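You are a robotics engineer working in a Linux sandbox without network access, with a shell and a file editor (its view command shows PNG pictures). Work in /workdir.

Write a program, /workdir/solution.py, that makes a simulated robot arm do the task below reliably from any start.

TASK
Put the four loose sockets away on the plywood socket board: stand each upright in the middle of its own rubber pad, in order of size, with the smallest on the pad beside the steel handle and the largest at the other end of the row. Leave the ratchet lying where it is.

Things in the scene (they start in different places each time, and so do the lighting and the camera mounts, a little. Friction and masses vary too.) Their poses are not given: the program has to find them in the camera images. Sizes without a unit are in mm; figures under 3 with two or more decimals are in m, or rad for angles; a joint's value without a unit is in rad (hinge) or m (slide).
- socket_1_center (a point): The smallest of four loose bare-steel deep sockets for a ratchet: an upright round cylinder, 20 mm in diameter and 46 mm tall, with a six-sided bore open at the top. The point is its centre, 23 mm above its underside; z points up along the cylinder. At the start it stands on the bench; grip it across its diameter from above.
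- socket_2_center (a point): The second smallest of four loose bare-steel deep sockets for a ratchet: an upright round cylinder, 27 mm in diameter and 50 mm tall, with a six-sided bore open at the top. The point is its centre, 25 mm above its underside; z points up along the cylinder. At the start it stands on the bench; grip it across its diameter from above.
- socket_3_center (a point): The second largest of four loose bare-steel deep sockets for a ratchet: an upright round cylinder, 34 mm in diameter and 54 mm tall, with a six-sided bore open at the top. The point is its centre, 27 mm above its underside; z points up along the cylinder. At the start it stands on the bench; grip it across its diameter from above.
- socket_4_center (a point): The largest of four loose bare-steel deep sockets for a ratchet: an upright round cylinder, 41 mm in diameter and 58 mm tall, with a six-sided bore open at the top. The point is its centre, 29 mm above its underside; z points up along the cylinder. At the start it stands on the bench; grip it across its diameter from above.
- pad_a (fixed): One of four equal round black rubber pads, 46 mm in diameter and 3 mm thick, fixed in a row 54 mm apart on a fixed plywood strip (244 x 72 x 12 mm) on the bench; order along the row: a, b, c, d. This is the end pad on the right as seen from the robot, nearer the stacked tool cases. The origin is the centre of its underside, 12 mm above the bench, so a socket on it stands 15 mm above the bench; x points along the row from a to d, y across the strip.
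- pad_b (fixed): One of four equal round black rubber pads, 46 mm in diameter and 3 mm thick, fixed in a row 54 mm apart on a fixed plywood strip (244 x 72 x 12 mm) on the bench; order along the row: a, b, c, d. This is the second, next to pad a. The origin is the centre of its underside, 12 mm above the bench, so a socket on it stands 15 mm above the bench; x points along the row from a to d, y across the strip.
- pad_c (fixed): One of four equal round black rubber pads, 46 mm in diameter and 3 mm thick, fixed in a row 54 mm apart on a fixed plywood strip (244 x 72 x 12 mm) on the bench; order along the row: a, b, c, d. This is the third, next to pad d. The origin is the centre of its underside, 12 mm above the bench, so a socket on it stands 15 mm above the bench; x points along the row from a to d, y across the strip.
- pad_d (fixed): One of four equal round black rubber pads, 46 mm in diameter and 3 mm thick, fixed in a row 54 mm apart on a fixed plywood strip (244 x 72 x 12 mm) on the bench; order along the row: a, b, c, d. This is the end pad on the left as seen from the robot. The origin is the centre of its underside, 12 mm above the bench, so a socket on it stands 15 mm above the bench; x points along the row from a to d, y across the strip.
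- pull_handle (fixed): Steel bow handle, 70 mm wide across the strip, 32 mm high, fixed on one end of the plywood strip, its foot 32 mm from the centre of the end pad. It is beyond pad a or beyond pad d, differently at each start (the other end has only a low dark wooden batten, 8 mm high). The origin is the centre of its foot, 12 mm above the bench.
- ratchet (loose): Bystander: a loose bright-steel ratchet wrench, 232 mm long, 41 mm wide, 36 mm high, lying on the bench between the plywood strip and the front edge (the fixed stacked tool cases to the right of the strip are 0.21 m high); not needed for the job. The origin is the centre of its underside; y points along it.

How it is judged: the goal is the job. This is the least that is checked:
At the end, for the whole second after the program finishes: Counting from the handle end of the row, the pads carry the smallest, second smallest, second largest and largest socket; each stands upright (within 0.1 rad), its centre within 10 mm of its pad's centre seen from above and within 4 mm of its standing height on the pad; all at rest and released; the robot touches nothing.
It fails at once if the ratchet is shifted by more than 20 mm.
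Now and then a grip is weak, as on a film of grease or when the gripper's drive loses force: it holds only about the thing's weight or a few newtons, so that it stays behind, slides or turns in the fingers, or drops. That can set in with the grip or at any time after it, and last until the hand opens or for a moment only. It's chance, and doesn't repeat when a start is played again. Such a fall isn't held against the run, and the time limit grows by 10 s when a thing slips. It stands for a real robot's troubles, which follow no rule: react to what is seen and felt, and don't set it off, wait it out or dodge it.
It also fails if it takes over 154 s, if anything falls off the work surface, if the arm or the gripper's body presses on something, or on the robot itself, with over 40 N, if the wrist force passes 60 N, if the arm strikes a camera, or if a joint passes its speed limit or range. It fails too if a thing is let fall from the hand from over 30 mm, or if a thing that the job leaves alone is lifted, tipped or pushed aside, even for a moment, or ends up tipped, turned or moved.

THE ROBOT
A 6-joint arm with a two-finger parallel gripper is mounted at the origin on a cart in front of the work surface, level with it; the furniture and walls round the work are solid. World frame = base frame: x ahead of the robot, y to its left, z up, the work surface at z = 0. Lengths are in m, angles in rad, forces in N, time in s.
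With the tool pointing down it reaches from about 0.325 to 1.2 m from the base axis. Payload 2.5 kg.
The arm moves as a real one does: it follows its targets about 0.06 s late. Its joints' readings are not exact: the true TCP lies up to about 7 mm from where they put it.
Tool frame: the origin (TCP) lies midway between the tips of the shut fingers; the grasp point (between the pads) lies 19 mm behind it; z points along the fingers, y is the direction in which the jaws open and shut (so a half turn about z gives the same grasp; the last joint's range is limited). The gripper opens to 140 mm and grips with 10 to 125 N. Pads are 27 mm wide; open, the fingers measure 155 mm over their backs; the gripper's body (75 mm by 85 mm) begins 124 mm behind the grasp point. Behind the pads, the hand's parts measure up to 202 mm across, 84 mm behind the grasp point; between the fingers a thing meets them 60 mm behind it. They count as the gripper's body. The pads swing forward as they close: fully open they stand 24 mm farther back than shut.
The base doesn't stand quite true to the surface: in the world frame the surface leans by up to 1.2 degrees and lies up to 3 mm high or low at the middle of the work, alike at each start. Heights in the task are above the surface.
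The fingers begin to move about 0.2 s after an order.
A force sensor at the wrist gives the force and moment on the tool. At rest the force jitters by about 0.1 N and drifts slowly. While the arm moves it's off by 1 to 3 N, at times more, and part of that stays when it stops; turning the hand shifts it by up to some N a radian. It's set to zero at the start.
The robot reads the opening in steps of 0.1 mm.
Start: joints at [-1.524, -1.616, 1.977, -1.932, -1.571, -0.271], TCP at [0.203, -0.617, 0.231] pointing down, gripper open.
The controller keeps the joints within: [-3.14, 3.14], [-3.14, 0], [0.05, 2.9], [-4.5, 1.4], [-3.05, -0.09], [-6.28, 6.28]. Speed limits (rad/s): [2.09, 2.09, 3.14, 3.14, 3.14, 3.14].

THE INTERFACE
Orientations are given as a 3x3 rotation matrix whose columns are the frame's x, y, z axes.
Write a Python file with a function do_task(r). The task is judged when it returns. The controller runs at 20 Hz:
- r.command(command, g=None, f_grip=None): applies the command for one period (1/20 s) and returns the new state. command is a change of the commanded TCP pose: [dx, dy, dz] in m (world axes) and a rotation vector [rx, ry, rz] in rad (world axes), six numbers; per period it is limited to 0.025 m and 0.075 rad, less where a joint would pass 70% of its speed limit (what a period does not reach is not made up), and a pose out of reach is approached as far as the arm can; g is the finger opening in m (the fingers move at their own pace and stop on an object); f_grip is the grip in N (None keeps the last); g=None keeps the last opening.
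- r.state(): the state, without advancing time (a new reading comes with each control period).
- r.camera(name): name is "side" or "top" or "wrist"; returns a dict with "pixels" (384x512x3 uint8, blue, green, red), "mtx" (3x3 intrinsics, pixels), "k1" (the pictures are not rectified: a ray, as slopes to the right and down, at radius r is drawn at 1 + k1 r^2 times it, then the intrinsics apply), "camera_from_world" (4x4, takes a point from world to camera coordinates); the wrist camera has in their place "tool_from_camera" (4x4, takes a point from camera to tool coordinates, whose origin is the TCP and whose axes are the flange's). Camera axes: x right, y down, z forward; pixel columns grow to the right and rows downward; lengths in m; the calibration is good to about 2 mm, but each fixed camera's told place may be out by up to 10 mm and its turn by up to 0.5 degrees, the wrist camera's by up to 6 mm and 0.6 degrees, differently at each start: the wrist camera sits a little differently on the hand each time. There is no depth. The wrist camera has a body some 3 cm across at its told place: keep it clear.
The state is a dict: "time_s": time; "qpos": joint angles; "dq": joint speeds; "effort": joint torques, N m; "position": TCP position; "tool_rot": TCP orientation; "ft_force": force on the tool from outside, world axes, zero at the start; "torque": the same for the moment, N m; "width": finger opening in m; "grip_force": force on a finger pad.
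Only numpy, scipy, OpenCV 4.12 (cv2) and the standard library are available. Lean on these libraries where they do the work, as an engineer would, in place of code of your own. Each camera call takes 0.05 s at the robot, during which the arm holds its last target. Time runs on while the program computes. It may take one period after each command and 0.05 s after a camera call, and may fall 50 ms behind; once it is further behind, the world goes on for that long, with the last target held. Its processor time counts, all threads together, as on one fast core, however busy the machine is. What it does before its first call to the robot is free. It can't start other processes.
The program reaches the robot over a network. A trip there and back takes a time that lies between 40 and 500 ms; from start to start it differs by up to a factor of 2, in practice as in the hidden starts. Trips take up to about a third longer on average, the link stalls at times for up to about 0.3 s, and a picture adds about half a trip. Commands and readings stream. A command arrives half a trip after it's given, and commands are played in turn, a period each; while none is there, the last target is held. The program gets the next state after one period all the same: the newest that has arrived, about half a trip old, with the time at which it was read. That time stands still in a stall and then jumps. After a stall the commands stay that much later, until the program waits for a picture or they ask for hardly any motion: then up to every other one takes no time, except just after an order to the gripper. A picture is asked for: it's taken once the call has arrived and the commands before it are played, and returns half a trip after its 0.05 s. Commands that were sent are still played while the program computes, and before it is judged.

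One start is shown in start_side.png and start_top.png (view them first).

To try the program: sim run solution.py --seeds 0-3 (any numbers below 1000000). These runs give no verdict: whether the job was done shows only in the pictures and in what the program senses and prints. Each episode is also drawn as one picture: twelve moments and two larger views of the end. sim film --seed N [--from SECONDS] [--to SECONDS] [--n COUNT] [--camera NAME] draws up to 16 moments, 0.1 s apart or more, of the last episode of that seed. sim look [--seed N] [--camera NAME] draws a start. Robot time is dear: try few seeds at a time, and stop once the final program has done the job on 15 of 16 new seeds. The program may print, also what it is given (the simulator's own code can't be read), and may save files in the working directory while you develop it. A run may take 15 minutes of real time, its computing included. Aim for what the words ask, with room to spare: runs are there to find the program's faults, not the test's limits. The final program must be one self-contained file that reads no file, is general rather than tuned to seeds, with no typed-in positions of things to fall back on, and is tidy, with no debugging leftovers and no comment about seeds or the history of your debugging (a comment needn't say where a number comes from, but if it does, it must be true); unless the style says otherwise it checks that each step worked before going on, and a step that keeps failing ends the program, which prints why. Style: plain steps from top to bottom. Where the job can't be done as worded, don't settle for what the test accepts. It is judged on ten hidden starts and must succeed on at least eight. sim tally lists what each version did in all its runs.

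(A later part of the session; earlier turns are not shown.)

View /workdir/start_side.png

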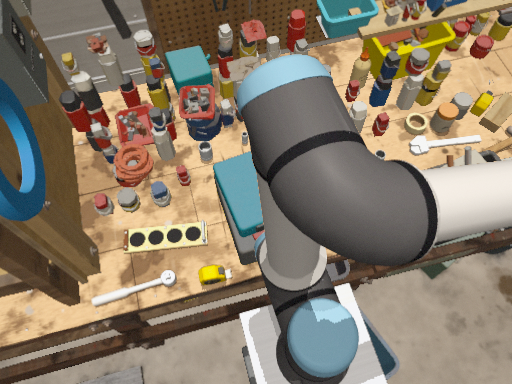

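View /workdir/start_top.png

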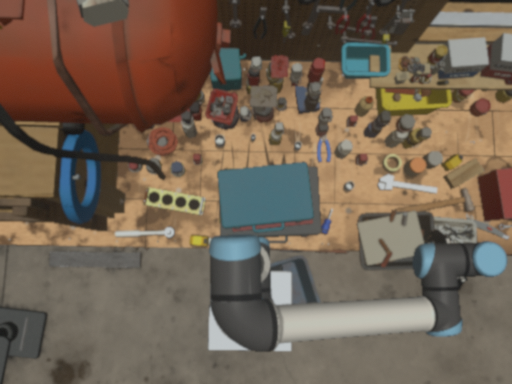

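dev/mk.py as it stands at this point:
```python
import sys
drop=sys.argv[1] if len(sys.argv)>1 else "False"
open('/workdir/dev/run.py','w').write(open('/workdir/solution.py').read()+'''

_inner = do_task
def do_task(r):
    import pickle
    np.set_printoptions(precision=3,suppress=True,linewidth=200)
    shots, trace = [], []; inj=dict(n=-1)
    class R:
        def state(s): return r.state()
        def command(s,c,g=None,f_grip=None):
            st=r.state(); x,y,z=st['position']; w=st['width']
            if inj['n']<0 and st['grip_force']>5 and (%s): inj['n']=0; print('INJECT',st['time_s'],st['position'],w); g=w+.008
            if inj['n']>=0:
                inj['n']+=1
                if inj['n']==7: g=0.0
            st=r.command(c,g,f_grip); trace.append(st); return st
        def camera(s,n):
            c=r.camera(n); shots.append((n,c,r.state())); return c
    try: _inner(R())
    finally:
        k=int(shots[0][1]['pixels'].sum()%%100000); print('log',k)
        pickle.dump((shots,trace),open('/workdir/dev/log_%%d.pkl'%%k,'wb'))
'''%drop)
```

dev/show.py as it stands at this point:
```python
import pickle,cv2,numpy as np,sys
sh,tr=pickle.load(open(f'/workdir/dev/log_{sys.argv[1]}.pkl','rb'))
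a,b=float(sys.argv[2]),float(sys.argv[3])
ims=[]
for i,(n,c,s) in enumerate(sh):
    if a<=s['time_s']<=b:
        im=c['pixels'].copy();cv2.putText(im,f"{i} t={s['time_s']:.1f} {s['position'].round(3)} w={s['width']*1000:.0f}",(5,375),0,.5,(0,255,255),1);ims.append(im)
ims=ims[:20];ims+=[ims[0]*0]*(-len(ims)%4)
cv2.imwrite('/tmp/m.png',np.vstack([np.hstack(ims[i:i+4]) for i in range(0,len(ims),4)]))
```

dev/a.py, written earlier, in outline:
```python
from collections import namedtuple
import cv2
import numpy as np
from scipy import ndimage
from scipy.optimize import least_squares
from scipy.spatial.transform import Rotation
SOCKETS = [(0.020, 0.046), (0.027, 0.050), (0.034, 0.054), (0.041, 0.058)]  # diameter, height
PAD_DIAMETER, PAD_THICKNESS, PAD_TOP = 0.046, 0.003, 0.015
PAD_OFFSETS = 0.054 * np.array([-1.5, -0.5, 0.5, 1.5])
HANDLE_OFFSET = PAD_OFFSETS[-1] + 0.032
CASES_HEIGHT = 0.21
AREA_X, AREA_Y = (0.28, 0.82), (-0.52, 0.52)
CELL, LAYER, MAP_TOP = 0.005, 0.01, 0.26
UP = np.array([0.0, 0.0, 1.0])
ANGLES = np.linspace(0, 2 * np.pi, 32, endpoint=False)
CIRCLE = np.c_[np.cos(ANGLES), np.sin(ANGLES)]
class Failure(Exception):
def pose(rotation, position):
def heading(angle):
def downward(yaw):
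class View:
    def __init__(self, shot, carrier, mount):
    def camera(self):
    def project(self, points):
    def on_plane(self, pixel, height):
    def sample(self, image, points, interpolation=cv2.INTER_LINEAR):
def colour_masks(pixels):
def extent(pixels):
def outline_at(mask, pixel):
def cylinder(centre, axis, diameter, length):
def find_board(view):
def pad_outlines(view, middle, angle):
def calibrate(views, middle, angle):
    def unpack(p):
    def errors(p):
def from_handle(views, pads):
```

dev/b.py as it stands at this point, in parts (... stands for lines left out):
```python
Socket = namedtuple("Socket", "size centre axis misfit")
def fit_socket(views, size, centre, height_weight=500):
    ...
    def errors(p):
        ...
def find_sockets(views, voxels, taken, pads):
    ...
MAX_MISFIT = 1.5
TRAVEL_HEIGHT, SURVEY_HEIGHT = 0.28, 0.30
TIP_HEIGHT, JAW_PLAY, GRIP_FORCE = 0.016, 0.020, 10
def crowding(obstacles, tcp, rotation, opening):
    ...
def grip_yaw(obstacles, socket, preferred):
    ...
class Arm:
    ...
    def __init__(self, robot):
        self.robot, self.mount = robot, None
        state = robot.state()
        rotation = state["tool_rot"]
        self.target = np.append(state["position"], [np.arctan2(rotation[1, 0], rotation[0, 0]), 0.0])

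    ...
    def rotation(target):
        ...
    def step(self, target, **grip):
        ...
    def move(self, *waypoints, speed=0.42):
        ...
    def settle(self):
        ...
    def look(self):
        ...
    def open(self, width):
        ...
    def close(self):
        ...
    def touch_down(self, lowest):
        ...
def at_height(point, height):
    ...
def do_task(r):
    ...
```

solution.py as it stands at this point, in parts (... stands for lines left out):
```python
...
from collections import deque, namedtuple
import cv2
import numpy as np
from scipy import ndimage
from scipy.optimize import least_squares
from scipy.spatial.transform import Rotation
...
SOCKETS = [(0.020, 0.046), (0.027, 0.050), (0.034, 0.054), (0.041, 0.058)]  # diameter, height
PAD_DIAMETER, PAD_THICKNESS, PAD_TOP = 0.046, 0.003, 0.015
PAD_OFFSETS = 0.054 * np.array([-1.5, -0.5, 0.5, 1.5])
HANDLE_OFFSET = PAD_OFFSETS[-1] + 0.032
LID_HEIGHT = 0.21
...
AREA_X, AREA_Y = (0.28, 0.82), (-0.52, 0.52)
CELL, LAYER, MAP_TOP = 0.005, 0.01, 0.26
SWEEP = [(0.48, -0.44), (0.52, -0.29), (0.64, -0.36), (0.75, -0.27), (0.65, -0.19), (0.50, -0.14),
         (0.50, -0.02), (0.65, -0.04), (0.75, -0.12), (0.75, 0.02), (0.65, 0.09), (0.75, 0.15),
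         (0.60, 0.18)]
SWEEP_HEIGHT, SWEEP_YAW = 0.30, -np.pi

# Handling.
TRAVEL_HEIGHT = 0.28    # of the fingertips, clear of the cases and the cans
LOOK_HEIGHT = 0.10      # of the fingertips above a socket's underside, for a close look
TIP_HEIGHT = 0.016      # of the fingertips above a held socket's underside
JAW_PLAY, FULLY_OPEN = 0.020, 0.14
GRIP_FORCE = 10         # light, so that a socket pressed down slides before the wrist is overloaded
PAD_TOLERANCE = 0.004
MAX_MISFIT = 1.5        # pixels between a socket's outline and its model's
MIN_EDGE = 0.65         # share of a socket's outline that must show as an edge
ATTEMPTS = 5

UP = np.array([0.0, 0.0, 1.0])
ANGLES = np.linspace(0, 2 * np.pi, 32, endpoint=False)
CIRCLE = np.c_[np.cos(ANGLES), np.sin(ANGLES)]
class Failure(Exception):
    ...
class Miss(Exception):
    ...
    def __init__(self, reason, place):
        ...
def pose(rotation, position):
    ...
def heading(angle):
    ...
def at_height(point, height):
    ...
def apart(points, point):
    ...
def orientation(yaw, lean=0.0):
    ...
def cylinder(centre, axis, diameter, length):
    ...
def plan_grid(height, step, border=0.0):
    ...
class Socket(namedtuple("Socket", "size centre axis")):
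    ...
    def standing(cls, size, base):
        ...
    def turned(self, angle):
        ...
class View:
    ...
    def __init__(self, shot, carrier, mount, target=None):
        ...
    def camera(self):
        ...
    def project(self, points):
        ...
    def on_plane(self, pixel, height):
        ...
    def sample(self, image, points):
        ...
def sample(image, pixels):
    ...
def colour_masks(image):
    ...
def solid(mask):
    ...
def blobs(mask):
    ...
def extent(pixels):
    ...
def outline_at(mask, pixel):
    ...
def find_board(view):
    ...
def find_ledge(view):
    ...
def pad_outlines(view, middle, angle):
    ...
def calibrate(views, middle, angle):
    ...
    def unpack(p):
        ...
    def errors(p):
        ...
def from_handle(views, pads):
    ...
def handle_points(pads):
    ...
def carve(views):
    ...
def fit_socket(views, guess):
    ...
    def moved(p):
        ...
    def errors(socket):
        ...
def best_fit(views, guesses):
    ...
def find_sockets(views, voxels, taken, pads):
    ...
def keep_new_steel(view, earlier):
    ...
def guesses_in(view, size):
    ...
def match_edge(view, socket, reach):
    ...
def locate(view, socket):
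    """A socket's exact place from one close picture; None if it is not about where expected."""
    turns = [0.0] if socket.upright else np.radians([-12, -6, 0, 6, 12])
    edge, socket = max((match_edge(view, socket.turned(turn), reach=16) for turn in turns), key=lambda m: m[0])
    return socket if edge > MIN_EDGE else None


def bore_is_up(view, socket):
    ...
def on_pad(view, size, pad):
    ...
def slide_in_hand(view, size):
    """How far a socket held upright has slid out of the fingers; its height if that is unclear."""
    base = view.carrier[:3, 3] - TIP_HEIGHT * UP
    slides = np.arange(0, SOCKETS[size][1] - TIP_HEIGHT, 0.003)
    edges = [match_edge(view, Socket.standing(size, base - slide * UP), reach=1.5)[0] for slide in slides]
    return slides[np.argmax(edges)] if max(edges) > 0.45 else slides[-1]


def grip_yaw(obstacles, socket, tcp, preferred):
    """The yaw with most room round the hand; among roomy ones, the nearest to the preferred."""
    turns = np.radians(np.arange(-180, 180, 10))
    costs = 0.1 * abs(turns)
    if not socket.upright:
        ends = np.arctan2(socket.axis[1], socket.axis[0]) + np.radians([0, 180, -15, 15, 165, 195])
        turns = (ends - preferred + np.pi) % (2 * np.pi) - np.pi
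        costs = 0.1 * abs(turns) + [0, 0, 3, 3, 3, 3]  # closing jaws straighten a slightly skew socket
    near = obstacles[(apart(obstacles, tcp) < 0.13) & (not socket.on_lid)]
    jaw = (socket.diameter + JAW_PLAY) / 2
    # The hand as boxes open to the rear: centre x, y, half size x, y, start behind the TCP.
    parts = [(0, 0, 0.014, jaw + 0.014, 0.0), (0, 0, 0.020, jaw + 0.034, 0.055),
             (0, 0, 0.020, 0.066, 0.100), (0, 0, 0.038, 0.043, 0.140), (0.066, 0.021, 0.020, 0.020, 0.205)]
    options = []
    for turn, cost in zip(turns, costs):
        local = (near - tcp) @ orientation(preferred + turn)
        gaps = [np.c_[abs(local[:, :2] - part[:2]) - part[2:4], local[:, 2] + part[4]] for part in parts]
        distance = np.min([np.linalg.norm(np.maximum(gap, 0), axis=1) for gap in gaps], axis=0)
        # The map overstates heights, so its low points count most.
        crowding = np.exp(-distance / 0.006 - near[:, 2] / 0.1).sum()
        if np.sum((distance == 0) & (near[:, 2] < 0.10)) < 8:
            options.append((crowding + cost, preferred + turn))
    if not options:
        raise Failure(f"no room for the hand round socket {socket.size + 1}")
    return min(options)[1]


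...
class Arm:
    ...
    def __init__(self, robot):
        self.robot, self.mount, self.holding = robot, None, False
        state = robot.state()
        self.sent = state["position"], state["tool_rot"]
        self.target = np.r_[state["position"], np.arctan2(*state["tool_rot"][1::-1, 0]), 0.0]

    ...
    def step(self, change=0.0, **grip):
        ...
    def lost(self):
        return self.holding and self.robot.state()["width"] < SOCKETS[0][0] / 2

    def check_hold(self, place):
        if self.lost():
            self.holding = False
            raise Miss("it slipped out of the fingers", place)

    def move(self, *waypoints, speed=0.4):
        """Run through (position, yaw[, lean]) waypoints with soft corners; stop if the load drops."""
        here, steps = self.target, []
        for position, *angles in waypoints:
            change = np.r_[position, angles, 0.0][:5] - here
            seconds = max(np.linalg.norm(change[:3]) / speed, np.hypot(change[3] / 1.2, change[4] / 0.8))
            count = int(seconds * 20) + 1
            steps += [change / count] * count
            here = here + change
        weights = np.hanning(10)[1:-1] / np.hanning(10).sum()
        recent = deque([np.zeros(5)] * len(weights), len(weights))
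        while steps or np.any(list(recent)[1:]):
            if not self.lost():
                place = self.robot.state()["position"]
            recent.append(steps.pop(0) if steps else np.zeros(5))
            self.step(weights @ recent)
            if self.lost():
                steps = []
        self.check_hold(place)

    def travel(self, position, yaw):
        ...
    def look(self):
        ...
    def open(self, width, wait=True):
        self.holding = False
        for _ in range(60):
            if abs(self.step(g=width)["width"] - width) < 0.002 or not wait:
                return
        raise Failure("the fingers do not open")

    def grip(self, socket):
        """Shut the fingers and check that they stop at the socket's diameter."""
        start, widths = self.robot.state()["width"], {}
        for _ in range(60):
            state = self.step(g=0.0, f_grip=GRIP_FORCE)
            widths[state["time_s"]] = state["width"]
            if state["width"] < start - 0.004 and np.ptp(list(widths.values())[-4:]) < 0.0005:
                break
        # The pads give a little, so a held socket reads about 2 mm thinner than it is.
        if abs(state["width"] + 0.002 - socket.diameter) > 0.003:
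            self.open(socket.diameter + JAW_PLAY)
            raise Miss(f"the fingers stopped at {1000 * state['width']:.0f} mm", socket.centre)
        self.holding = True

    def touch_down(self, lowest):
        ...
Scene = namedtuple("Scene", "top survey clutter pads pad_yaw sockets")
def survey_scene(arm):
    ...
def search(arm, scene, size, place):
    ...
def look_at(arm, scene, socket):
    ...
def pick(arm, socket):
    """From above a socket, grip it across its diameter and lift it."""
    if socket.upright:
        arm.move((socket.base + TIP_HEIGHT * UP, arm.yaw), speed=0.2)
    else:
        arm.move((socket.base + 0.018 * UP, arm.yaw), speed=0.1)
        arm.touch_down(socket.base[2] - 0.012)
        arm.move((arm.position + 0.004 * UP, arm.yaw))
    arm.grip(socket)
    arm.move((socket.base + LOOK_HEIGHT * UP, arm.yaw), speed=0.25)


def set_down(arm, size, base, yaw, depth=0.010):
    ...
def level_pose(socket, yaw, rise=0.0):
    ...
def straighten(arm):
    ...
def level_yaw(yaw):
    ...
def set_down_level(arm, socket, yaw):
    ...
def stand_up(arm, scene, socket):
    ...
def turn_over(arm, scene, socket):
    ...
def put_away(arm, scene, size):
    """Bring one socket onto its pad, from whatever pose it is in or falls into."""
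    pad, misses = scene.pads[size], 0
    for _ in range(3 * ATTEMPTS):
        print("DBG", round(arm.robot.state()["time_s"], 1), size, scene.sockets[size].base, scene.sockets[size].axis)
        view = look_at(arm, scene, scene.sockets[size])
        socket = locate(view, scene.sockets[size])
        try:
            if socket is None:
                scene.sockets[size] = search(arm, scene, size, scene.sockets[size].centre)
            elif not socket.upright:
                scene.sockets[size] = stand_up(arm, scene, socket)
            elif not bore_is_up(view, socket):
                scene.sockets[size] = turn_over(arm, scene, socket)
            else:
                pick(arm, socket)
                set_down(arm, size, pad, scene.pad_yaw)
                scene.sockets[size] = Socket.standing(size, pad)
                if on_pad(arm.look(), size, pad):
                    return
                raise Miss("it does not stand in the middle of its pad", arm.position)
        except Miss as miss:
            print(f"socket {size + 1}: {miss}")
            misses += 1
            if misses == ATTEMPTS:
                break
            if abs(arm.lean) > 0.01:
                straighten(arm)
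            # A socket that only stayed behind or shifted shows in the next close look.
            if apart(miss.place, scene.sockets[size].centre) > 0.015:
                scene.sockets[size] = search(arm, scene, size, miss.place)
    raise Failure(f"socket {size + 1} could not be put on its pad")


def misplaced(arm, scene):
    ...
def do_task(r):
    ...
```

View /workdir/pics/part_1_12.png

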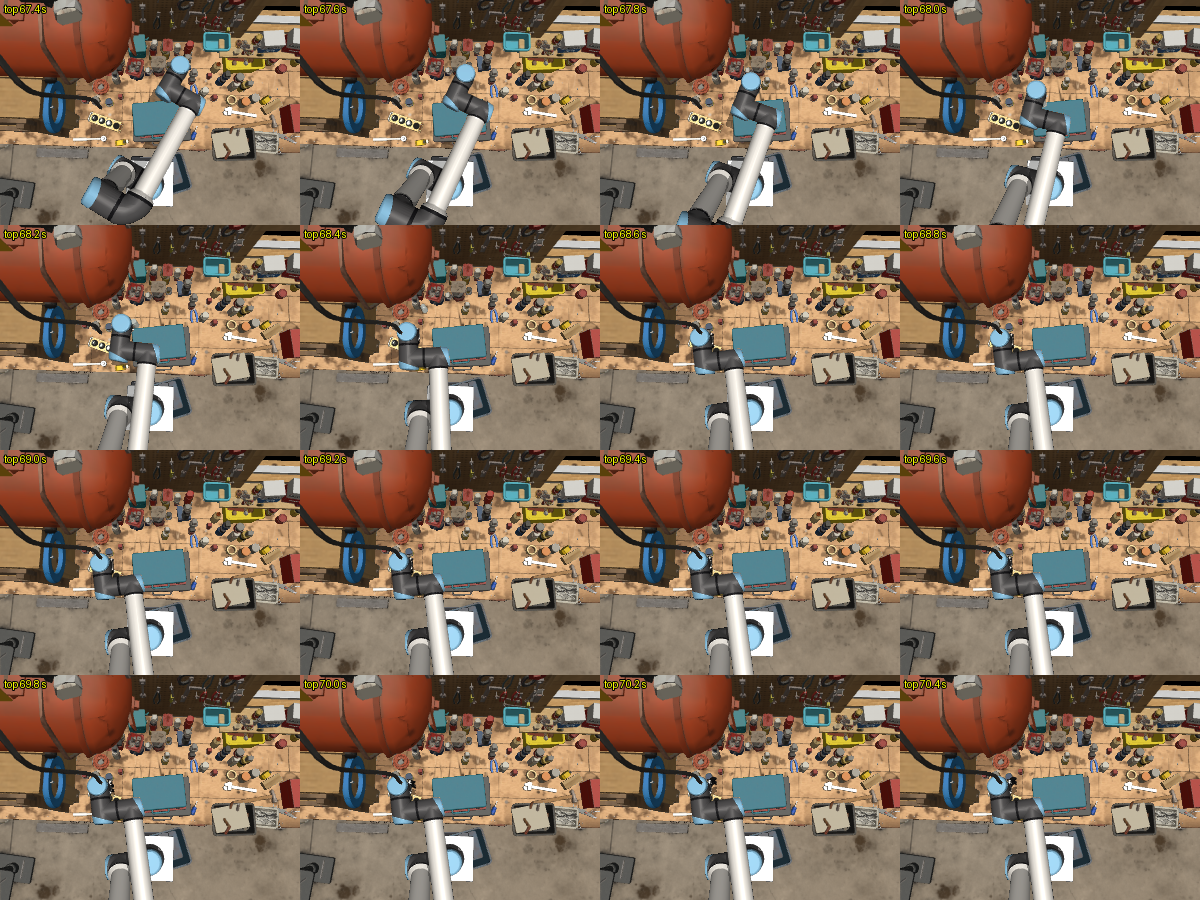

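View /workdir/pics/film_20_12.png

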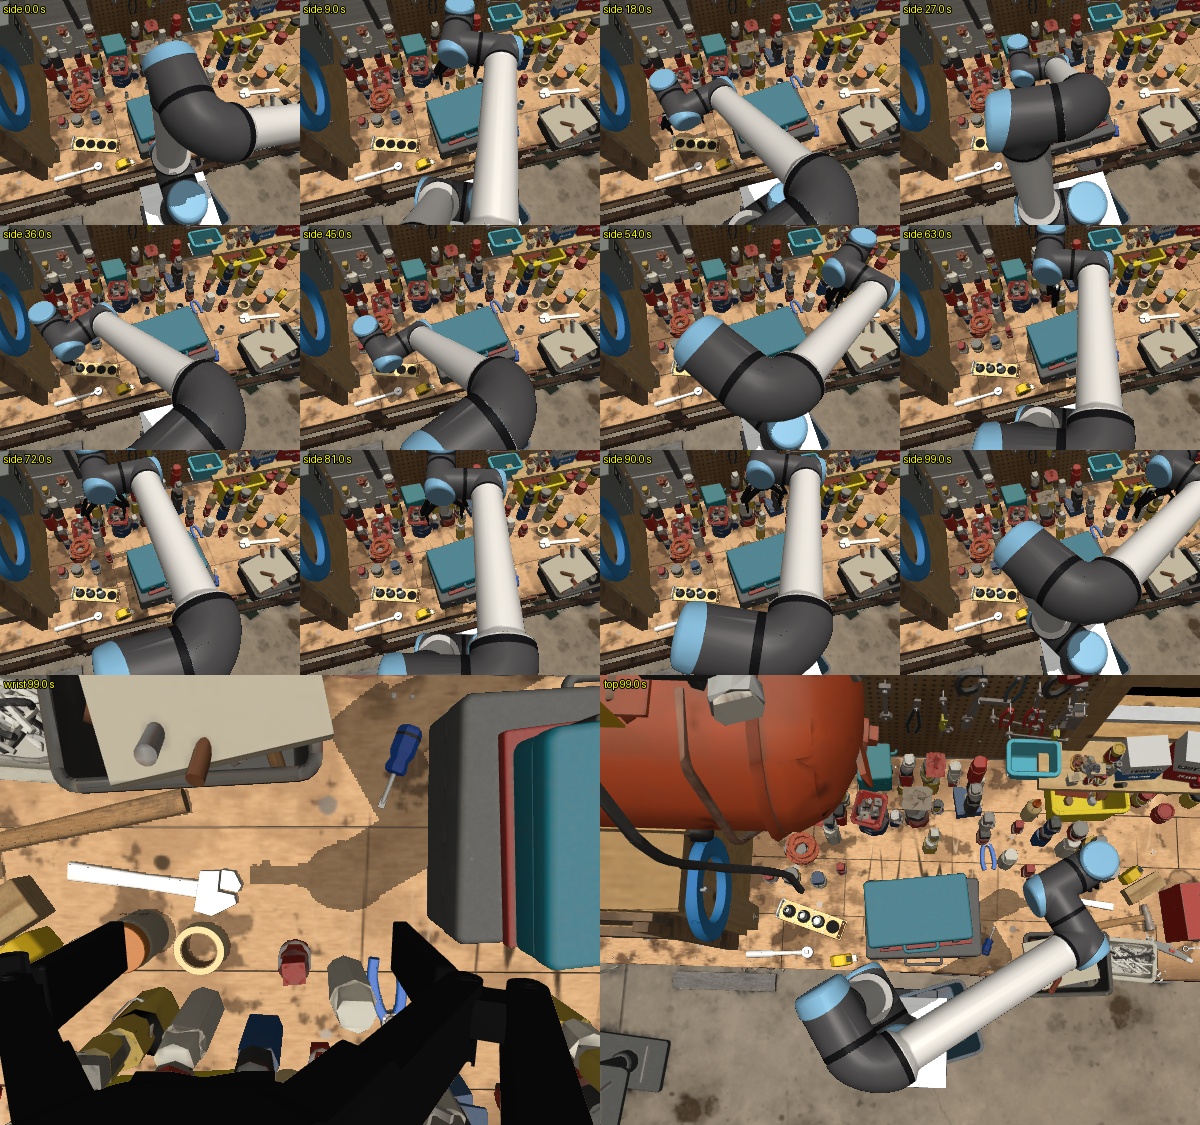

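```bash
cd /workdir; python3 dev/mk.py "z>.26 and y>.14 and x>.55 and w>.022"; sim run dev/run.py --seeds 13;  python3 dev/mk.py "z<.22 and y>.2 and w>.028"; sim run dev/run.py --seeds 14
```

```text
seed 13: ran (60.28 s, 1.84 s of it while the program computed)
  peaks (forces smoothed over 0.04 s; joint_speed as a share of its limit): {'wrist_N': 6.52, 'joint_speed': 0.48}
  printed:
    DBG 22.8 3 [0.652 0.14  0.002] [0. 0. 1.]
    INJECT 30.0333 [0.647 0.145 0.263] 0.039312
    socket 4: it slipped out of the fingers
    stopped: socket 4 is nowhere to be seen
    log 36927
seed 13 drawn, picture: /workdir/pics/film_21_13.png
1 run
seed 14: ran (69.88 s, 1.26 s of it while the program computed)
  peaks (forces smoothed over 0.04 s; joint_speed as a share of its limit): {'wrist_N': 35.9, 'joint_speed': 0.48}
  printed:
    DBG 21.7 3 [ 0.645  0.115 -0.001] [0. 0. 1.]
    INJECT 30.1583 [0.434 0.377 0.214] 0.03942
    socket 4: it slipped out of the fingers
    DBG 36.2 3 [ 0.354  0.362 -0.005] [0.966 0.258 0.   ]
    socket 4: the fingers stopped at 46 mm
    DBG 46.7 3 [ 0.354  0.362 -0.005] [0.966 0.258 0.   ]
    socket 4: the fingers stopped at 45 mm
    DBG 53.8 3 [ 0.354  0.362 -0.005] [0.966 0.258 0.   ]
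    socket 4: the fingers stopped at 45 mm
    DBG 61.1 3 [ 0.354  0.362 -0.005] [0.966 0.258 0.   ]
    socket 4: the fingers stopped at 45 mm
    stopped: socket 4 could not be put on its pad
    log 97427
seed 14 drawn, picture: /workdir/pics/film_22_14.png
1 run
```

```bash
cd /workdir; python3 dev/show.py 97427 29 55; cp /tmp/m.png /tmp/m1.png; python3 dev/show.py 36927 29 50
```

View /tmp/m.png

View /tmp/m1.png

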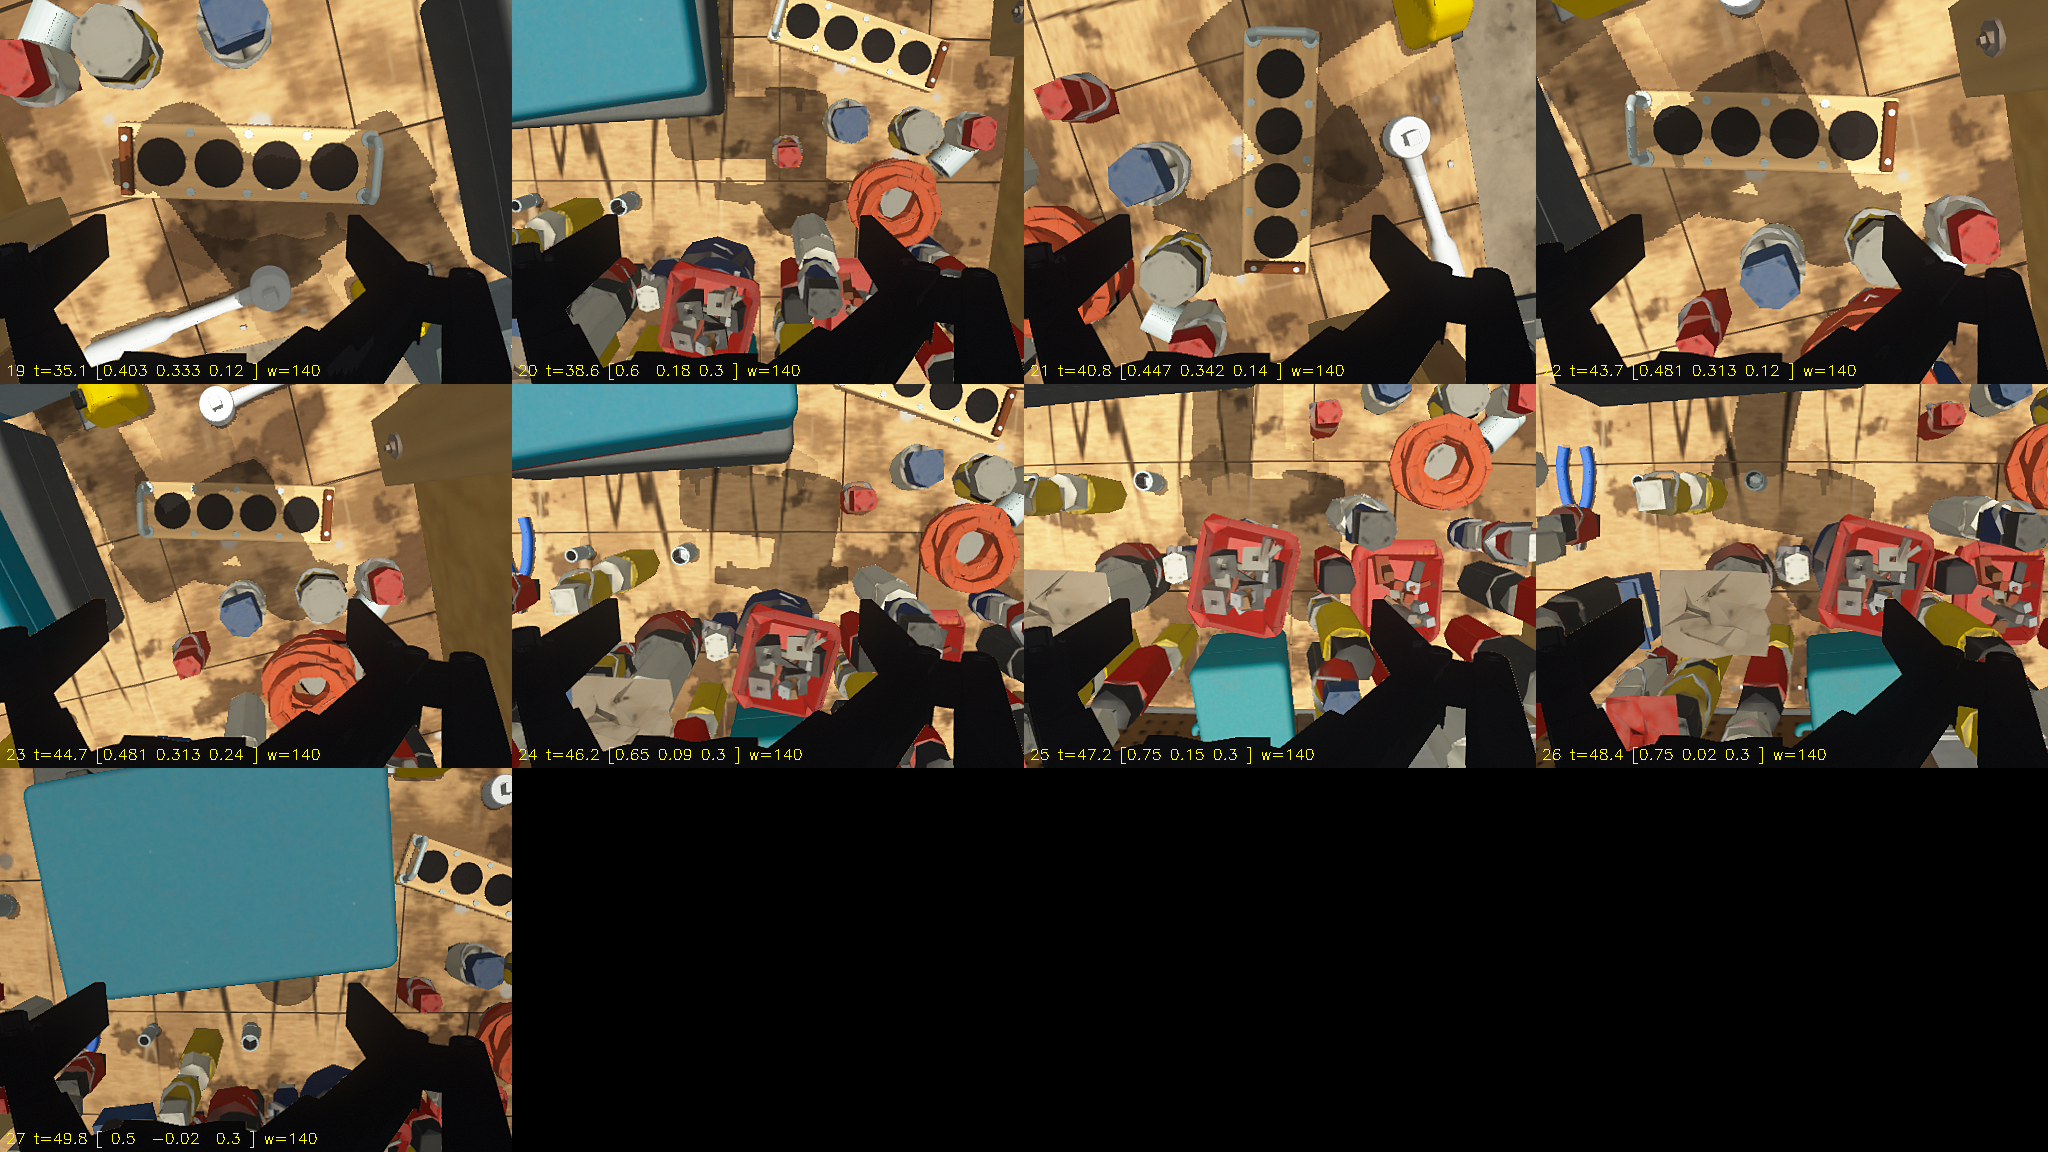

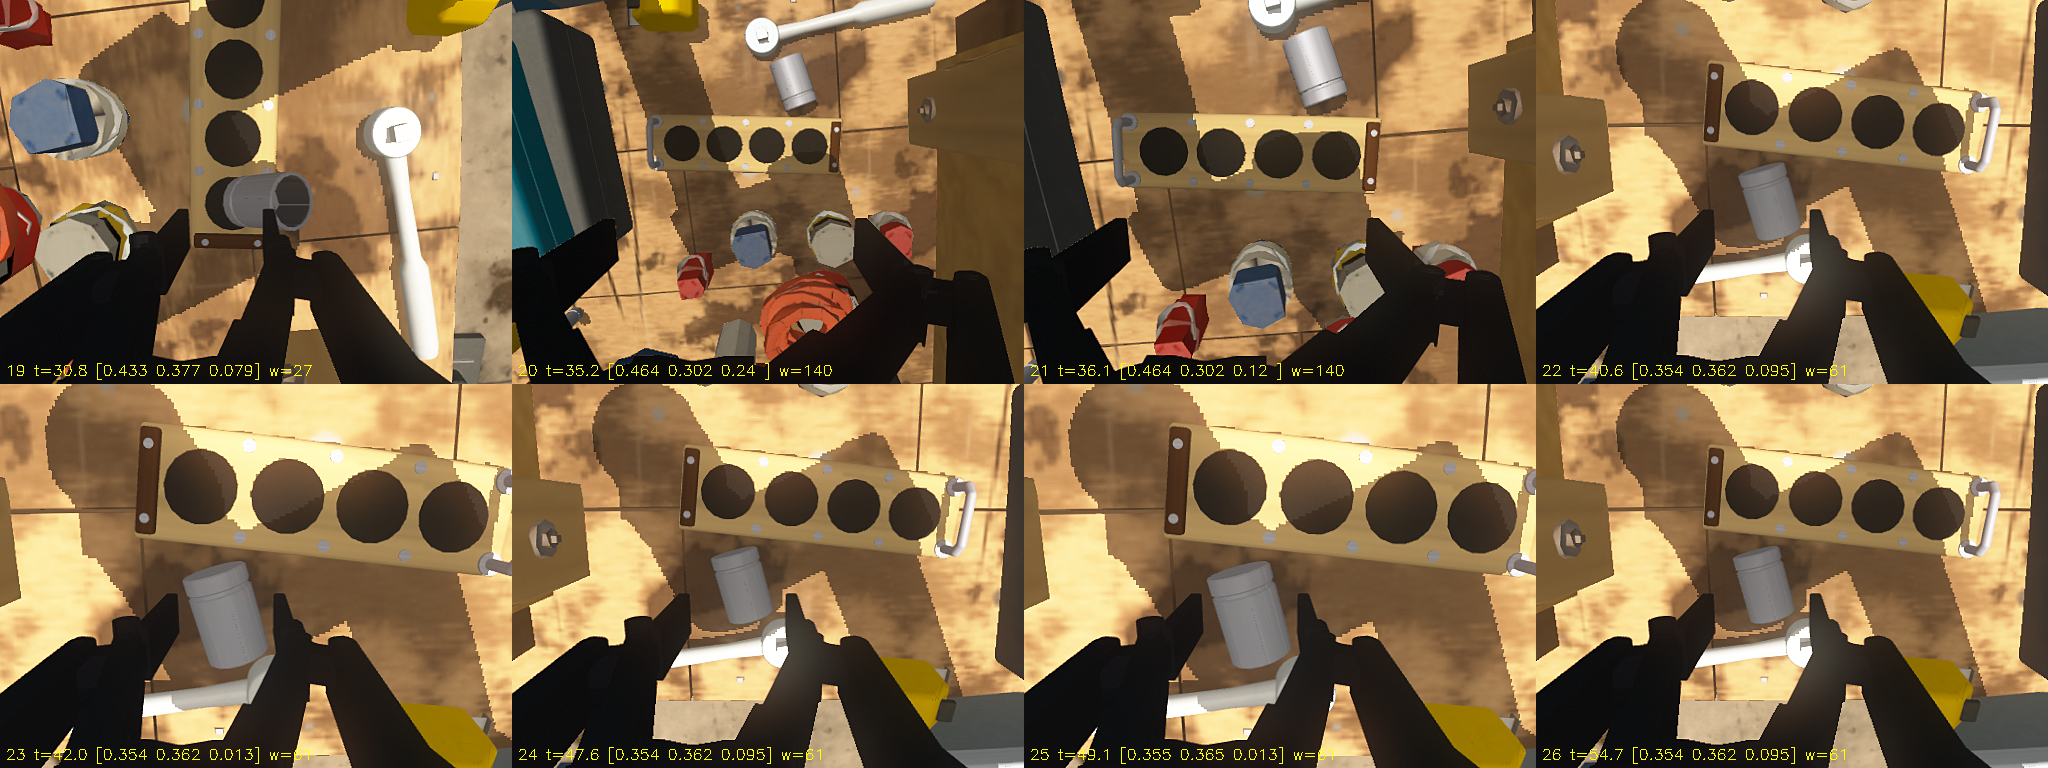

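```bash
cd /workdir; python3 - <<'E'
s=open('solution.py').read()
def rep(a,b):
    global s
    assert s.count(a)==1,a
    s=s.replace(a,b)
rep("""    costs = 0.1 * abs(turns)
    if not socket.upright:
        ends = np.arctan2(socket.axis[1], socket.axis[0]) + np.radians([0, 180, -15, 15, 165, 195])
        turns = (ends - preferred + np.pi) % (2 * np.pi) - np.pi
        costs = 0.1 * abs(turns) + [0, 0, 3, 3, 3, 3]  # closing jaws straighten a slightly skew socket
""","""    if not socket.upright:
        turn = skew(socket, preferred)
        turns = [turn, turn - np.copysign(np.pi, turn)]
""")
rep("for turn, cost in zip(turns, costs):","for turn in turns:")
rep("crowding + cost,","crowding + 0.1 * abs(turn),")
rep('''def grip_yaw(''','''def skew(socket, yaw):
    """The least turn from a yaw that lines the fingers up with a lying socket."""
    return (np.arctan2(socket.axis[1], socket.axis[0]) - yaw + np.pi / 2) % np.pi - np.pi / 2


def grip_yaw(''')
rep("arm.move((socket.base + 0.018 * UP, arm.yaw), speed=0.1)","arm.move((socket.base + 0.018 * UP, arm.yaw + skew(socket, arm.yaw)), speed=0.1)")
rep("np.radians([-12, -6, 0, 6, 12])","np.radians(np.arange(-12, 13, 3))")
rep("self.robot, self.mount, self.holding = robot, None, False","self.robot, self.mount = robot, None\n        self.held_width = 0.0  # the opening at which the fingers hold a socket; zero if they do not")
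rep('self.holding and self.robot.state()["width"] < SOCKETS[0][0] / 2','self.robot.state()["width"] < self.held_width - 0.006')
s=s.replace("self.holding = False","self.held_width = 0.0").replace("self.holding = True",'self.held_width = state["width"]')
rep("""        while steps or np.any(list(recent)[1:]):
            if not self.lost():
                place = self.robot.state()["position"]
            recent.append(steps.pop(0) if steps else np.zeros(5))
            self.step(weights @ recent)
            if self.lost():
                steps = []
""","""        place = self.position
        while steps or np.any(list(recent)[1:]):
            recent.append(steps.pop(0) if steps else np.zeros(5))
            state = self.step(weights @ recent)
            if self.lost():
                steps = []
            else:
                place = state["position"]
""")
open('solution.py','w').write(s)
E
python3 dev/mk.py "z<.22 and y>.2 and w>.028"; sim run dev/run.py --seeds 14;python3 dev/mk.py "z>.12 and y<-.3"; sim run dev/run.py --seeds 15
```

```text
seed 14: ran (88.36 s, 1.65 s of it while the program computed)
  peaks (forces smoothed over 0.04 s; joint_speed as a share of its limit): {'wrist_N': 29.75, 'joint_speed': 0.64}
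  printed:
    DBG 21.9 3 [ 0.645  0.115 -0.001] [0. 0. 1.]
    INJECT 30.3583 [0.434 0.377 0.214] 0.03942
    socket 4: it slipped out of the fingers
    DBG 36.7 3 [0.431 0.377 0.013] [0. 0. 1.]
    DBG slide 0.0 touch 0.0003
    DBG 45.5 2 [ 0.659 -0.15  -0.004] [0. 0. 1.]
    DBG slide 0.006 touch 0.0006
    DBG 58.1 1 [ 0.454 -0.359 -0.007] [0. 0. 1.]
    DBG slide 0.006 touch 0.0012
    DBG 71.1 0 [ 0.647  0.024 -0.   ] [0. 0. 1.]
    socket 1: it slipped out of the fingers
    DBG 75.9 0 [ 0.647  0.024 -0.   ] [0. 0. 1.]
    DBG slide 0.006 touch 0.0021
    all four sockets stand on their pads
    log 97427
seed 14 drawn, picture: /workdir/pics/film_23_14.png
1 run
seed 15: ran (133.46 s, 1.73 s of it while the program computed)
  peaks (forces smoothed over 0.04 s; joint_speed as a share of its limit): {'wrist_N': 28.5, 'joint_speed': 0.51}
  printed:
    DBG 22.4 3 [0.651 0.147 0.004] [0. 0. 1.]
    DBG slide 0.006 touch 0.0039
    DBG 35.2 2 [ 0.485 -0.386 -0.005] [0. 0. 1.]
    INJECT 41.3083 [ 0.486 -0.386  0.125] 0.032292
    socket 3: it slipped out of the fingers
    DBG 47.0 2 [ 0.53  -0.402 -0.009] [ 0.853 -0.521  0.   ]
    socket 3: it slipped out of the fingers
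    DBG 57.8 2 [ 0.53  -0.402 -0.009] [ 0.853 -0.521  0.   ]
    DBG level touch [ 0.405 -0.155  0.193]
    DBG 79.7 2 [ 0.405 -0.155  0.193] [0. 0. 1.]
    DBG level touch [ 0.404 -0.16   0.193]
    DBG 94.5 2 [ 0.404 -0.16   0.193] [0. 0. 1.]
    DBG slide 0.003 touch 0.0003
    DBG 105.5 1 [ 0.648 -0.178 -0.001] [0. 0. 1.]
    DBG slide 0.006 touch 0.0017
    DBG 118.1 0 [ 0.649 -0.015  0.003] [0. 0. 1.]
    DBG slide 0.006 touch 0.0031
    all four sockets stand on their pads
    log 73115
seed 15 drawn, picture: /workdir/pics/film_24_15.png
1 run
```

```bash
cd /workdir; sed -i '/print("DBG/d' solution.py; python3 - <<'E'
s=open('solution.py').read()
s=s.replace("# light, so that a socket pressed down slides before the wrist is overloaded","# N; ample for a socket's weight")
open('solution.py','w').write(s)
E
sed -n '/^class Arm/,$p' solution.py; sim run solution.py --seeds 100-103
```

View /workdir/pics/film_24_15.png

```text
class Arm:
    """Streams moves to a target (x, y, z, yaw, lean) and watches what the fingers hold."""

    def __init__(self, robot):
        self.robot, self.mount = robot, None
        self.held_width = 0.0  # the opening at which the fingers hold a socket; zero if they do not
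        state = robot.state()
        self.sent = state["position"], state["tool_rot"]
        self.target = np.r_[state["position"], np.arctan2(*state["tool_rot"][1::-1, 0]), 0.0]

    position = property(lambda self: self.target[:3])
    yaw = property(lambda self: self.target[3])
    lean = property(lambda self: self.target[4])

    def step(self, change=0.0, **grip):
        self.target = self.target + change
        rotation = orientation(*self.target[3:])
        turn = Rotation.from_matrix(rotation @ self.sent[1].T).as_rotvec()
        command, self.sent = np.append(self.position - self.sent[0], turn), (self.position, rotation)
        return self.robot.command(command, **grip)

    def lost(self):
        return self.robot.state()["width"] < self.held_width - 0.006

    def check_hold(self, place):
        if self.lost():
            self.held_width = 0.0
            raise Miss("it slipped out of the fingers", place)

    def move(self, *waypoints, speed=0.4):
        """Run through (position, yaw[, lean]) waypoints with soft corners; stop if the load drops."""
        here, steps = self.target, []
        for position, *angles in waypoints:
            change = np.r_[position, angles, 0.0][:5] - here
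            seconds = max(np.linalg.norm(change[:3]) / speed, np.hypot(change[3] / 1.2, change[4] / 0.8))
            count = int(seconds * 20) + 1
            steps += [change / count] * count
            here = here + change
        weights = np.hanning(10)[1:-1] / np.hanning(10).sum()
        recent = deque([np.zeros(5)] * len(weights), len(weights))
        place = self.position
        while steps or np.any(list(recent)[1:]):
            recent.append(steps.pop(0) if steps else np.zeros(5))
            state = self.step(weights @ recent)
            if self.lost():
                steps = []
            else:
                place = state["position"]
        self.check_hold(place)

    def travel(self, position, yaw):
        """Go up, across above the clutter, and down."""
        if apart(position, self.position) < 0.02 and abs(yaw - self.yaw) < 0.2:
            return self.move((position, yaw))
        self.move((at_height(self.position, max(self.position[2], TRAVEL_HEIGHT)), self.yaw),
                  (at_height(position, max(position[2], TRAVEL_HEIGHT)), yaw), (position, yaw))

    def look(self):
        """A wrist picture, taken with the arm at rest on its target."""
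        for _ in range(4):
            self.step()
            self.step()
            shot, state = self.robot.camera("wrist"), self.robot.state()
            if abs(state["dq"]).max() > 0.02:
                continue
            turn = Rotation.from_matrix(state["tool_rot"] @ self.sent[1].T).magnitude()
            if np.linalg.norm(state["position"] - self.position) < 0.002 and turn < 0.01:
                mount = shot["tool_from_camera"] if self.mount is None else self.mount
                return View(shot, pose(state["tool_rot"], state["position"]), mount, self.target)
            self.sent = state["position"], state["tool_rot"]
        raise Failure("the arm does not reach its target")

    def open(self, width, wait=True):
        self.held_width = 0.0
        for _ in range(60):
            if abs(self.step(g=width)["width"] - width) < 0.002 or not wait:
                return
        raise Failure("the fingers do not open")

    def grip(self, socket):
        """Shut the fingers and check that they stop at the socket's diameter."""
        start, widths = self.robot.state()["width"], {}
        for _ in range(60):
            state = self.step(g=0.0, f_grip=GRIP_FORCE)
            widths[state["time_s"]] = state["width"]
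            if state["width"] < start - 0.004 and np.ptp(list(widths.values())[-4:]) < 0.0005:
                break
        # The pads give a little, so a held socket reads about 2 mm thinner than it is.
        if abs(state["width"] + 0.002 - socket.diameter) > 0.003:
            self.open(socket.diameter + JAW_PLAY)
            raise Miss(f"the fingers stopped at {1000 * state['width']:.0f} mm", socket.centre)
        self.held_width = state["width"]

    def touch_down(self, lowest):
        """Lower the hand until it meets support; the target never runs far ahead of the readings."""
        self.look()
        rest = self.robot.state()["ft_force"][2]
        for _ in range(500):
            state = self.robot.state()
            if state["ft_force"][2] - rest > 4 or state["position"][2] < lowest:
                return
            self.check_hold(self.position)
            lead = state["position"][2] - self.position[2]
            self.step([0, 0, -np.clip(0.001 - lead, 0, 0.0003), 0, 0])
        raise Failure("the hand does not get down")


# ---------------------------------------------------------------- steps

Scene = namedtuple("Scene", "top survey clutter pads pad_yaw sockets")


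def survey_scene(arm):
    """Find the board, the sockets and the clutter, and correct the wrist camera's mount."""
    shot = arm.robot.camera("top")
    top = View(shot, np.eye(4), np.linalg.inv(shot["camera_from_world"]))
    middle, angle = find_board(top)
    pad_yaw = angle - np.pi  # jaws across the strip, the camera to the right

    sweep, close = [], []
    arm.move((at_height(arm.position, SWEEP_HEIGHT), arm.yaw))
    for place in SWEEP:
        arm.move((at_height(place, SWEEP_HEIGHT), SWEEP_YAW))
        sweep.append(arm.look())
    for turn, back, height in [(-90, 0.04, 0.24), (-90, 0.04, 0.12), (0, 0.02, 0.14), (90, 0.04, 0.12)]:
        yaw = pad_yaw + np.radians(turn)
        arm.move((at_height(middle - back * heading(yaw), height), yaw))
        close.append(arm.look())

    arm.mount, pads = calibrate(close, middle, angle)
    for view in sweep + close:
        view.mount = arm.mount
    pads = from_handle(close, pads)
    voxels, taken = carve(sweep + close)
    sockets = find_sockets(sweep, voxels, taken, pads)

    clutter = voxels[taken]
    for socket in sockets:
        clutter = clutter[apart(clutter, socket.centre) > socket.diameter / 2 + 0.012]
    for pad in pads:
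        clutter = clutter[apart(clutter, pad) > 0.048]
    clutter = np.vstack([clutter, handle_points(pads)])
    return Scene(top, sweep + close, clutter, pads, pad_yaw, sockets)


def search(arm, scene, size, place):
    """Find a socket again by retaking the survey's pictures, the nearest to a place first."""
    arm.move((at_height(arm.position, max(arm.position[2], SWEEP_HEIGHT)), arm.yaw))
    arm.open(FULLY_OPEN)
    views = []
    for earlier in sorted(scene.survey, key=lambda view: apart(view.camera[:3, 3], place)):
        arm.travel(earlier.target[:3], earlier.target[3])
        views.append(arm.look())
        keep_new_steel(views[-1], earlier)
        _, socket = best_fit(views, guesses_in(views[-1], size))
        if socket:
            return socket
    raise Failure(f"socket {size + 1} is nowhere to be seen")


def look_at(arm, scene, socket):
    """Hover over a socket, turned for the grip, and take a picture."""
    others = [other.rims for other in scene.sockets if other.size != socket.size]
    tips = socket.base + (TIP_HEIGHT if socket.upright else 0.008) * UP
    if socket.upright and socket.on_lid:
        yaw = arm.yaw
    elif socket.upright and apart(scene.pads, socket.centre).min() < 0.015:
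        yaw = scene.pad_yaw
    else:
        yaw = grip_yaw(np.vstack([scene.clutter, *others]), socket, tips, scene.pad_yaw)
    arm.open(socket.diameter + JAW_PLAY, wait=False)
    arm.travel(socket.base + LOOK_HEIGHT * UP, yaw)
    arm.open(socket.diameter + JAW_PLAY)
    return arm.look()


def pick(arm, socket):
    """From above a socket, grip it across its diameter and lift it."""
    if socket.upright:
        arm.move((socket.base + TIP_HEIGHT * UP, arm.yaw), speed=0.2)
    else:
        arm.move((socket.base + 0.018 * UP, arm.yaw + skew(socket, arm.yaw)), speed=0.1)
        arm.touch_down(socket.base[2] - 0.012)
        arm.move((arm.position + 0.004 * UP, arm.yaw))
    arm.grip(socket)
    arm.move((socket.base + LOOK_HEIGHT * UP, arm.yaw), speed=0.25)


def set_down(arm, size, base, yaw, depth=0.010):
    """Carry an upright socket to a place, lower it until it stands, let go; return it as it stands."""
    diameter, height = SOCKETS[size]
    arm.travel(base + (height + 0.008) * UP, yaw)
    slide = slide_in_hand(arm.look(), size)
    arm.move((base + min(TIP_HEIGHT + 0.006 + 1.2 * slide, height + 0.008) * UP, yaw), speed=0.1)
    arm.touch_down(base[2] + TIP_HEIGHT - depth)
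    standing = Socket.standing(size, at_height(base, min(base[2], arm.position[2] - TIP_HEIGHT)))
    arm.open(diameter + JAW_PLAY)
    arm.move((base + LOOK_HEIGHT * UP, yaw), speed=0.25)
    return standing


def level_pose(socket, yaw, rise=0.0):
    """The pose of the level hand, come from the right, round a standing socket's middle or above it."""
    return socket.centre + [0, 0.010, rise], yaw, np.pi / 2


def straighten(arm):
    """Lift the leaning hand clear of anything on the lid and turn the fingers down."""
    clear = at_height(arm.position, LID_HEIGHT + 0.095)
    arm.move((clear, arm.yaw, arm.lean), (clear, arm.yaw), speed=0.2)


def level_yaw(yaw):
    """The nearest yaw at which the jaws of the level hand shut sideways."""
    return np.pi * (np.floor(yaw / np.pi) + 0.5)


def set_down_level(arm, socket, yaw):
    """With the hand level, stand the held socket on the lid and let go; return it as it stands."""
    arm.move(level_pose(socket, yaw, rise=0.08))
    arm.move(level_pose(socket, yaw, rise=0.012), speed=0.15)
    arm.touch_down(socket.centre[2] - 0.035)
    socket = socket._replace(centre=at_height(socket.centre, arm.position[2]))
    arm.open(socket.diameter + JAW_PLAY)
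    straighten(arm)
    return socket


def stand_up(arm, scene, socket):
    """Pick up a lying socket and stand it on the lid, on whichever end comes down."""
    standing = Socket.standing(socket.size, find_ledge(scene.top))
    pick(arm, socket)
    arm.travel(standing.centre + 0.08 * UP, level_yaw(arm.yaw))
    return set_down_level(arm, standing, arm.yaw)


def turn_over(arm, scene, socket):
    """Bring a socket that stands on its open end to the lid's edge or, once there, turn it over."""
    ledge = find_ledge(scene.top)
    if not socket.on_lid or apart(socket.centre, ledge) > 0.025:
        pick(arm, socket)
        return set_down(arm, socket.size, ledge, level_yaw(arm.yaw), depth=0.035)
    yaw = level_yaw(arm.yaw)
    arm.move(level_pose(socket, yaw, rise=0.09))
    arm.move(level_pose(socket, yaw), speed=0.15)
    arm.grip(socket)
    arm.move(level_pose(socket, yaw, rise=0.08), speed=0.2)
    return set_down_level(arm, socket, yaw + (np.pi if yaw < 0 else -np.pi))


def put_away(arm, scene, size):
    """Bring one socket onto its pad, from whatever pose it is in or falls into."""
    pad, misses = scene.pads[size], 0
    for _ in range(3 * ATTEMPTS):
        view = look_at(arm, scene, scene.sockets[size])
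        socket = locate(view, scene.sockets[size])
        try:
            if socket is None:
                scene.sockets[size] = search(arm, scene, size, scene.sockets[size].centre)
            elif not socket.upright:
                scene.sockets[size] = stand_up(arm, scene, socket)
            elif not bore_is_up(view, socket):
                scene.sockets[size] = turn_over(arm, scene, socket)
            else:
                pick(arm, socket)
                set_down(arm, size, pad, scene.pad_yaw)
                scene.sockets[size] = Socket.standing(size, pad)
                if on_pad(arm.look(), size, pad):
                    return
                raise Miss("it does not stand in the middle of its pad", arm.position)
        except Miss as miss:
            print(f"socket {size + 1}: {miss}")
            misses += 1
            if misses == ATTEMPTS:
                break
            if abs(arm.lean) > 0.01:
                straighten(arm)
            # A socket that only stayed behind or shifted shows in the next close look.
            if apart(miss.place, scene.sockets[size].centre) > 0.015:
                scene.sockets[size] = search(arm, scene, size, miss.place)
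    raise Failure(f"socket {size + 1} could not be put on its pad")


def misplaced(arm, scene):
    """Look at the whole board and list the sockets that are not on their pads."""
    arm.open(FULLY_OPEN, wait=False)
    arm.move((at_height(scene.pads.mean(axis=0) + 0.02 * heading(scene.pad_yaw + np.pi), 0.15), scene.pad_yaw))
    arm.open(FULLY_OPEN)
    view = arm.look()
    return [size for size, pad in enumerate(scene.pads) if not on_pad(view, size, pad)]


def do_task(r):
    arm = Arm(r)
    try:
        scene = survey_scene(arm)
        to_do = range(len(SOCKETS))
        for _ in range(3):
            # From the left, so that no socket is carried over one that is already in place.
            for size in sorted(to_do, key=lambda size: -scene.pads[size][1]):
                put_away(arm, scene, size)
            to_do = misplaced(arm, scene)
            if not to_do:
                print("all four sockets stand on their pads")
                return
        raise Failure("the sockets do not stay on their pads")
    except Failure as failure:
        print("stopped:", failure)
seed 100: ran (74.25 s, 1.43 s of it while the program computed)
  peaks (forces smoothed over 0.04 s; joint_speed as a share of its limit): {'wrist_N': 29.63, 'joint_speed': 0.48}
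  printed:
    all four sockets stand on their pads
seed 101: ran (80.58 s, 1.23 s of it while the program computed)
  peaks (forces smoothed over 0.04 s; joint_speed as a share of its limit): {'wrist_N': 28.9, 'joint_speed': 0.48}
  printed:
    socket 2: it slipped out of the fingers
    all four sockets stand on their pads
seed 102: ran (81.05 s, 1.23 s of it while the program computed)
  peaks (forces smoothed over 0.04 s; joint_speed as a share of its limit): {'wrist_N': 29.55, 'joint_speed': 0.48}
  printed:
    all four sockets stand on their pads
seed 103: ran (75.68 s, 1.38 s of it while the program computed)
  peaks (forces smoothed over 0.04 s; joint_speed as a share of its limit): {'wrist_N': 33.1, 'joint_speed': 0.68}
  printed:
    all four sockets stand on their pads
seed 100 drawn, picture: /workdir/pics/film_28_100.png
seed 101 drawn, picture: /workdir/pics/film_28_101.png
seed 102 drawn, picture: /workdir/pics/film_28_102.png
seed 103 drawn, picture: /workdir/pics/film_28_103.png
4 run
```

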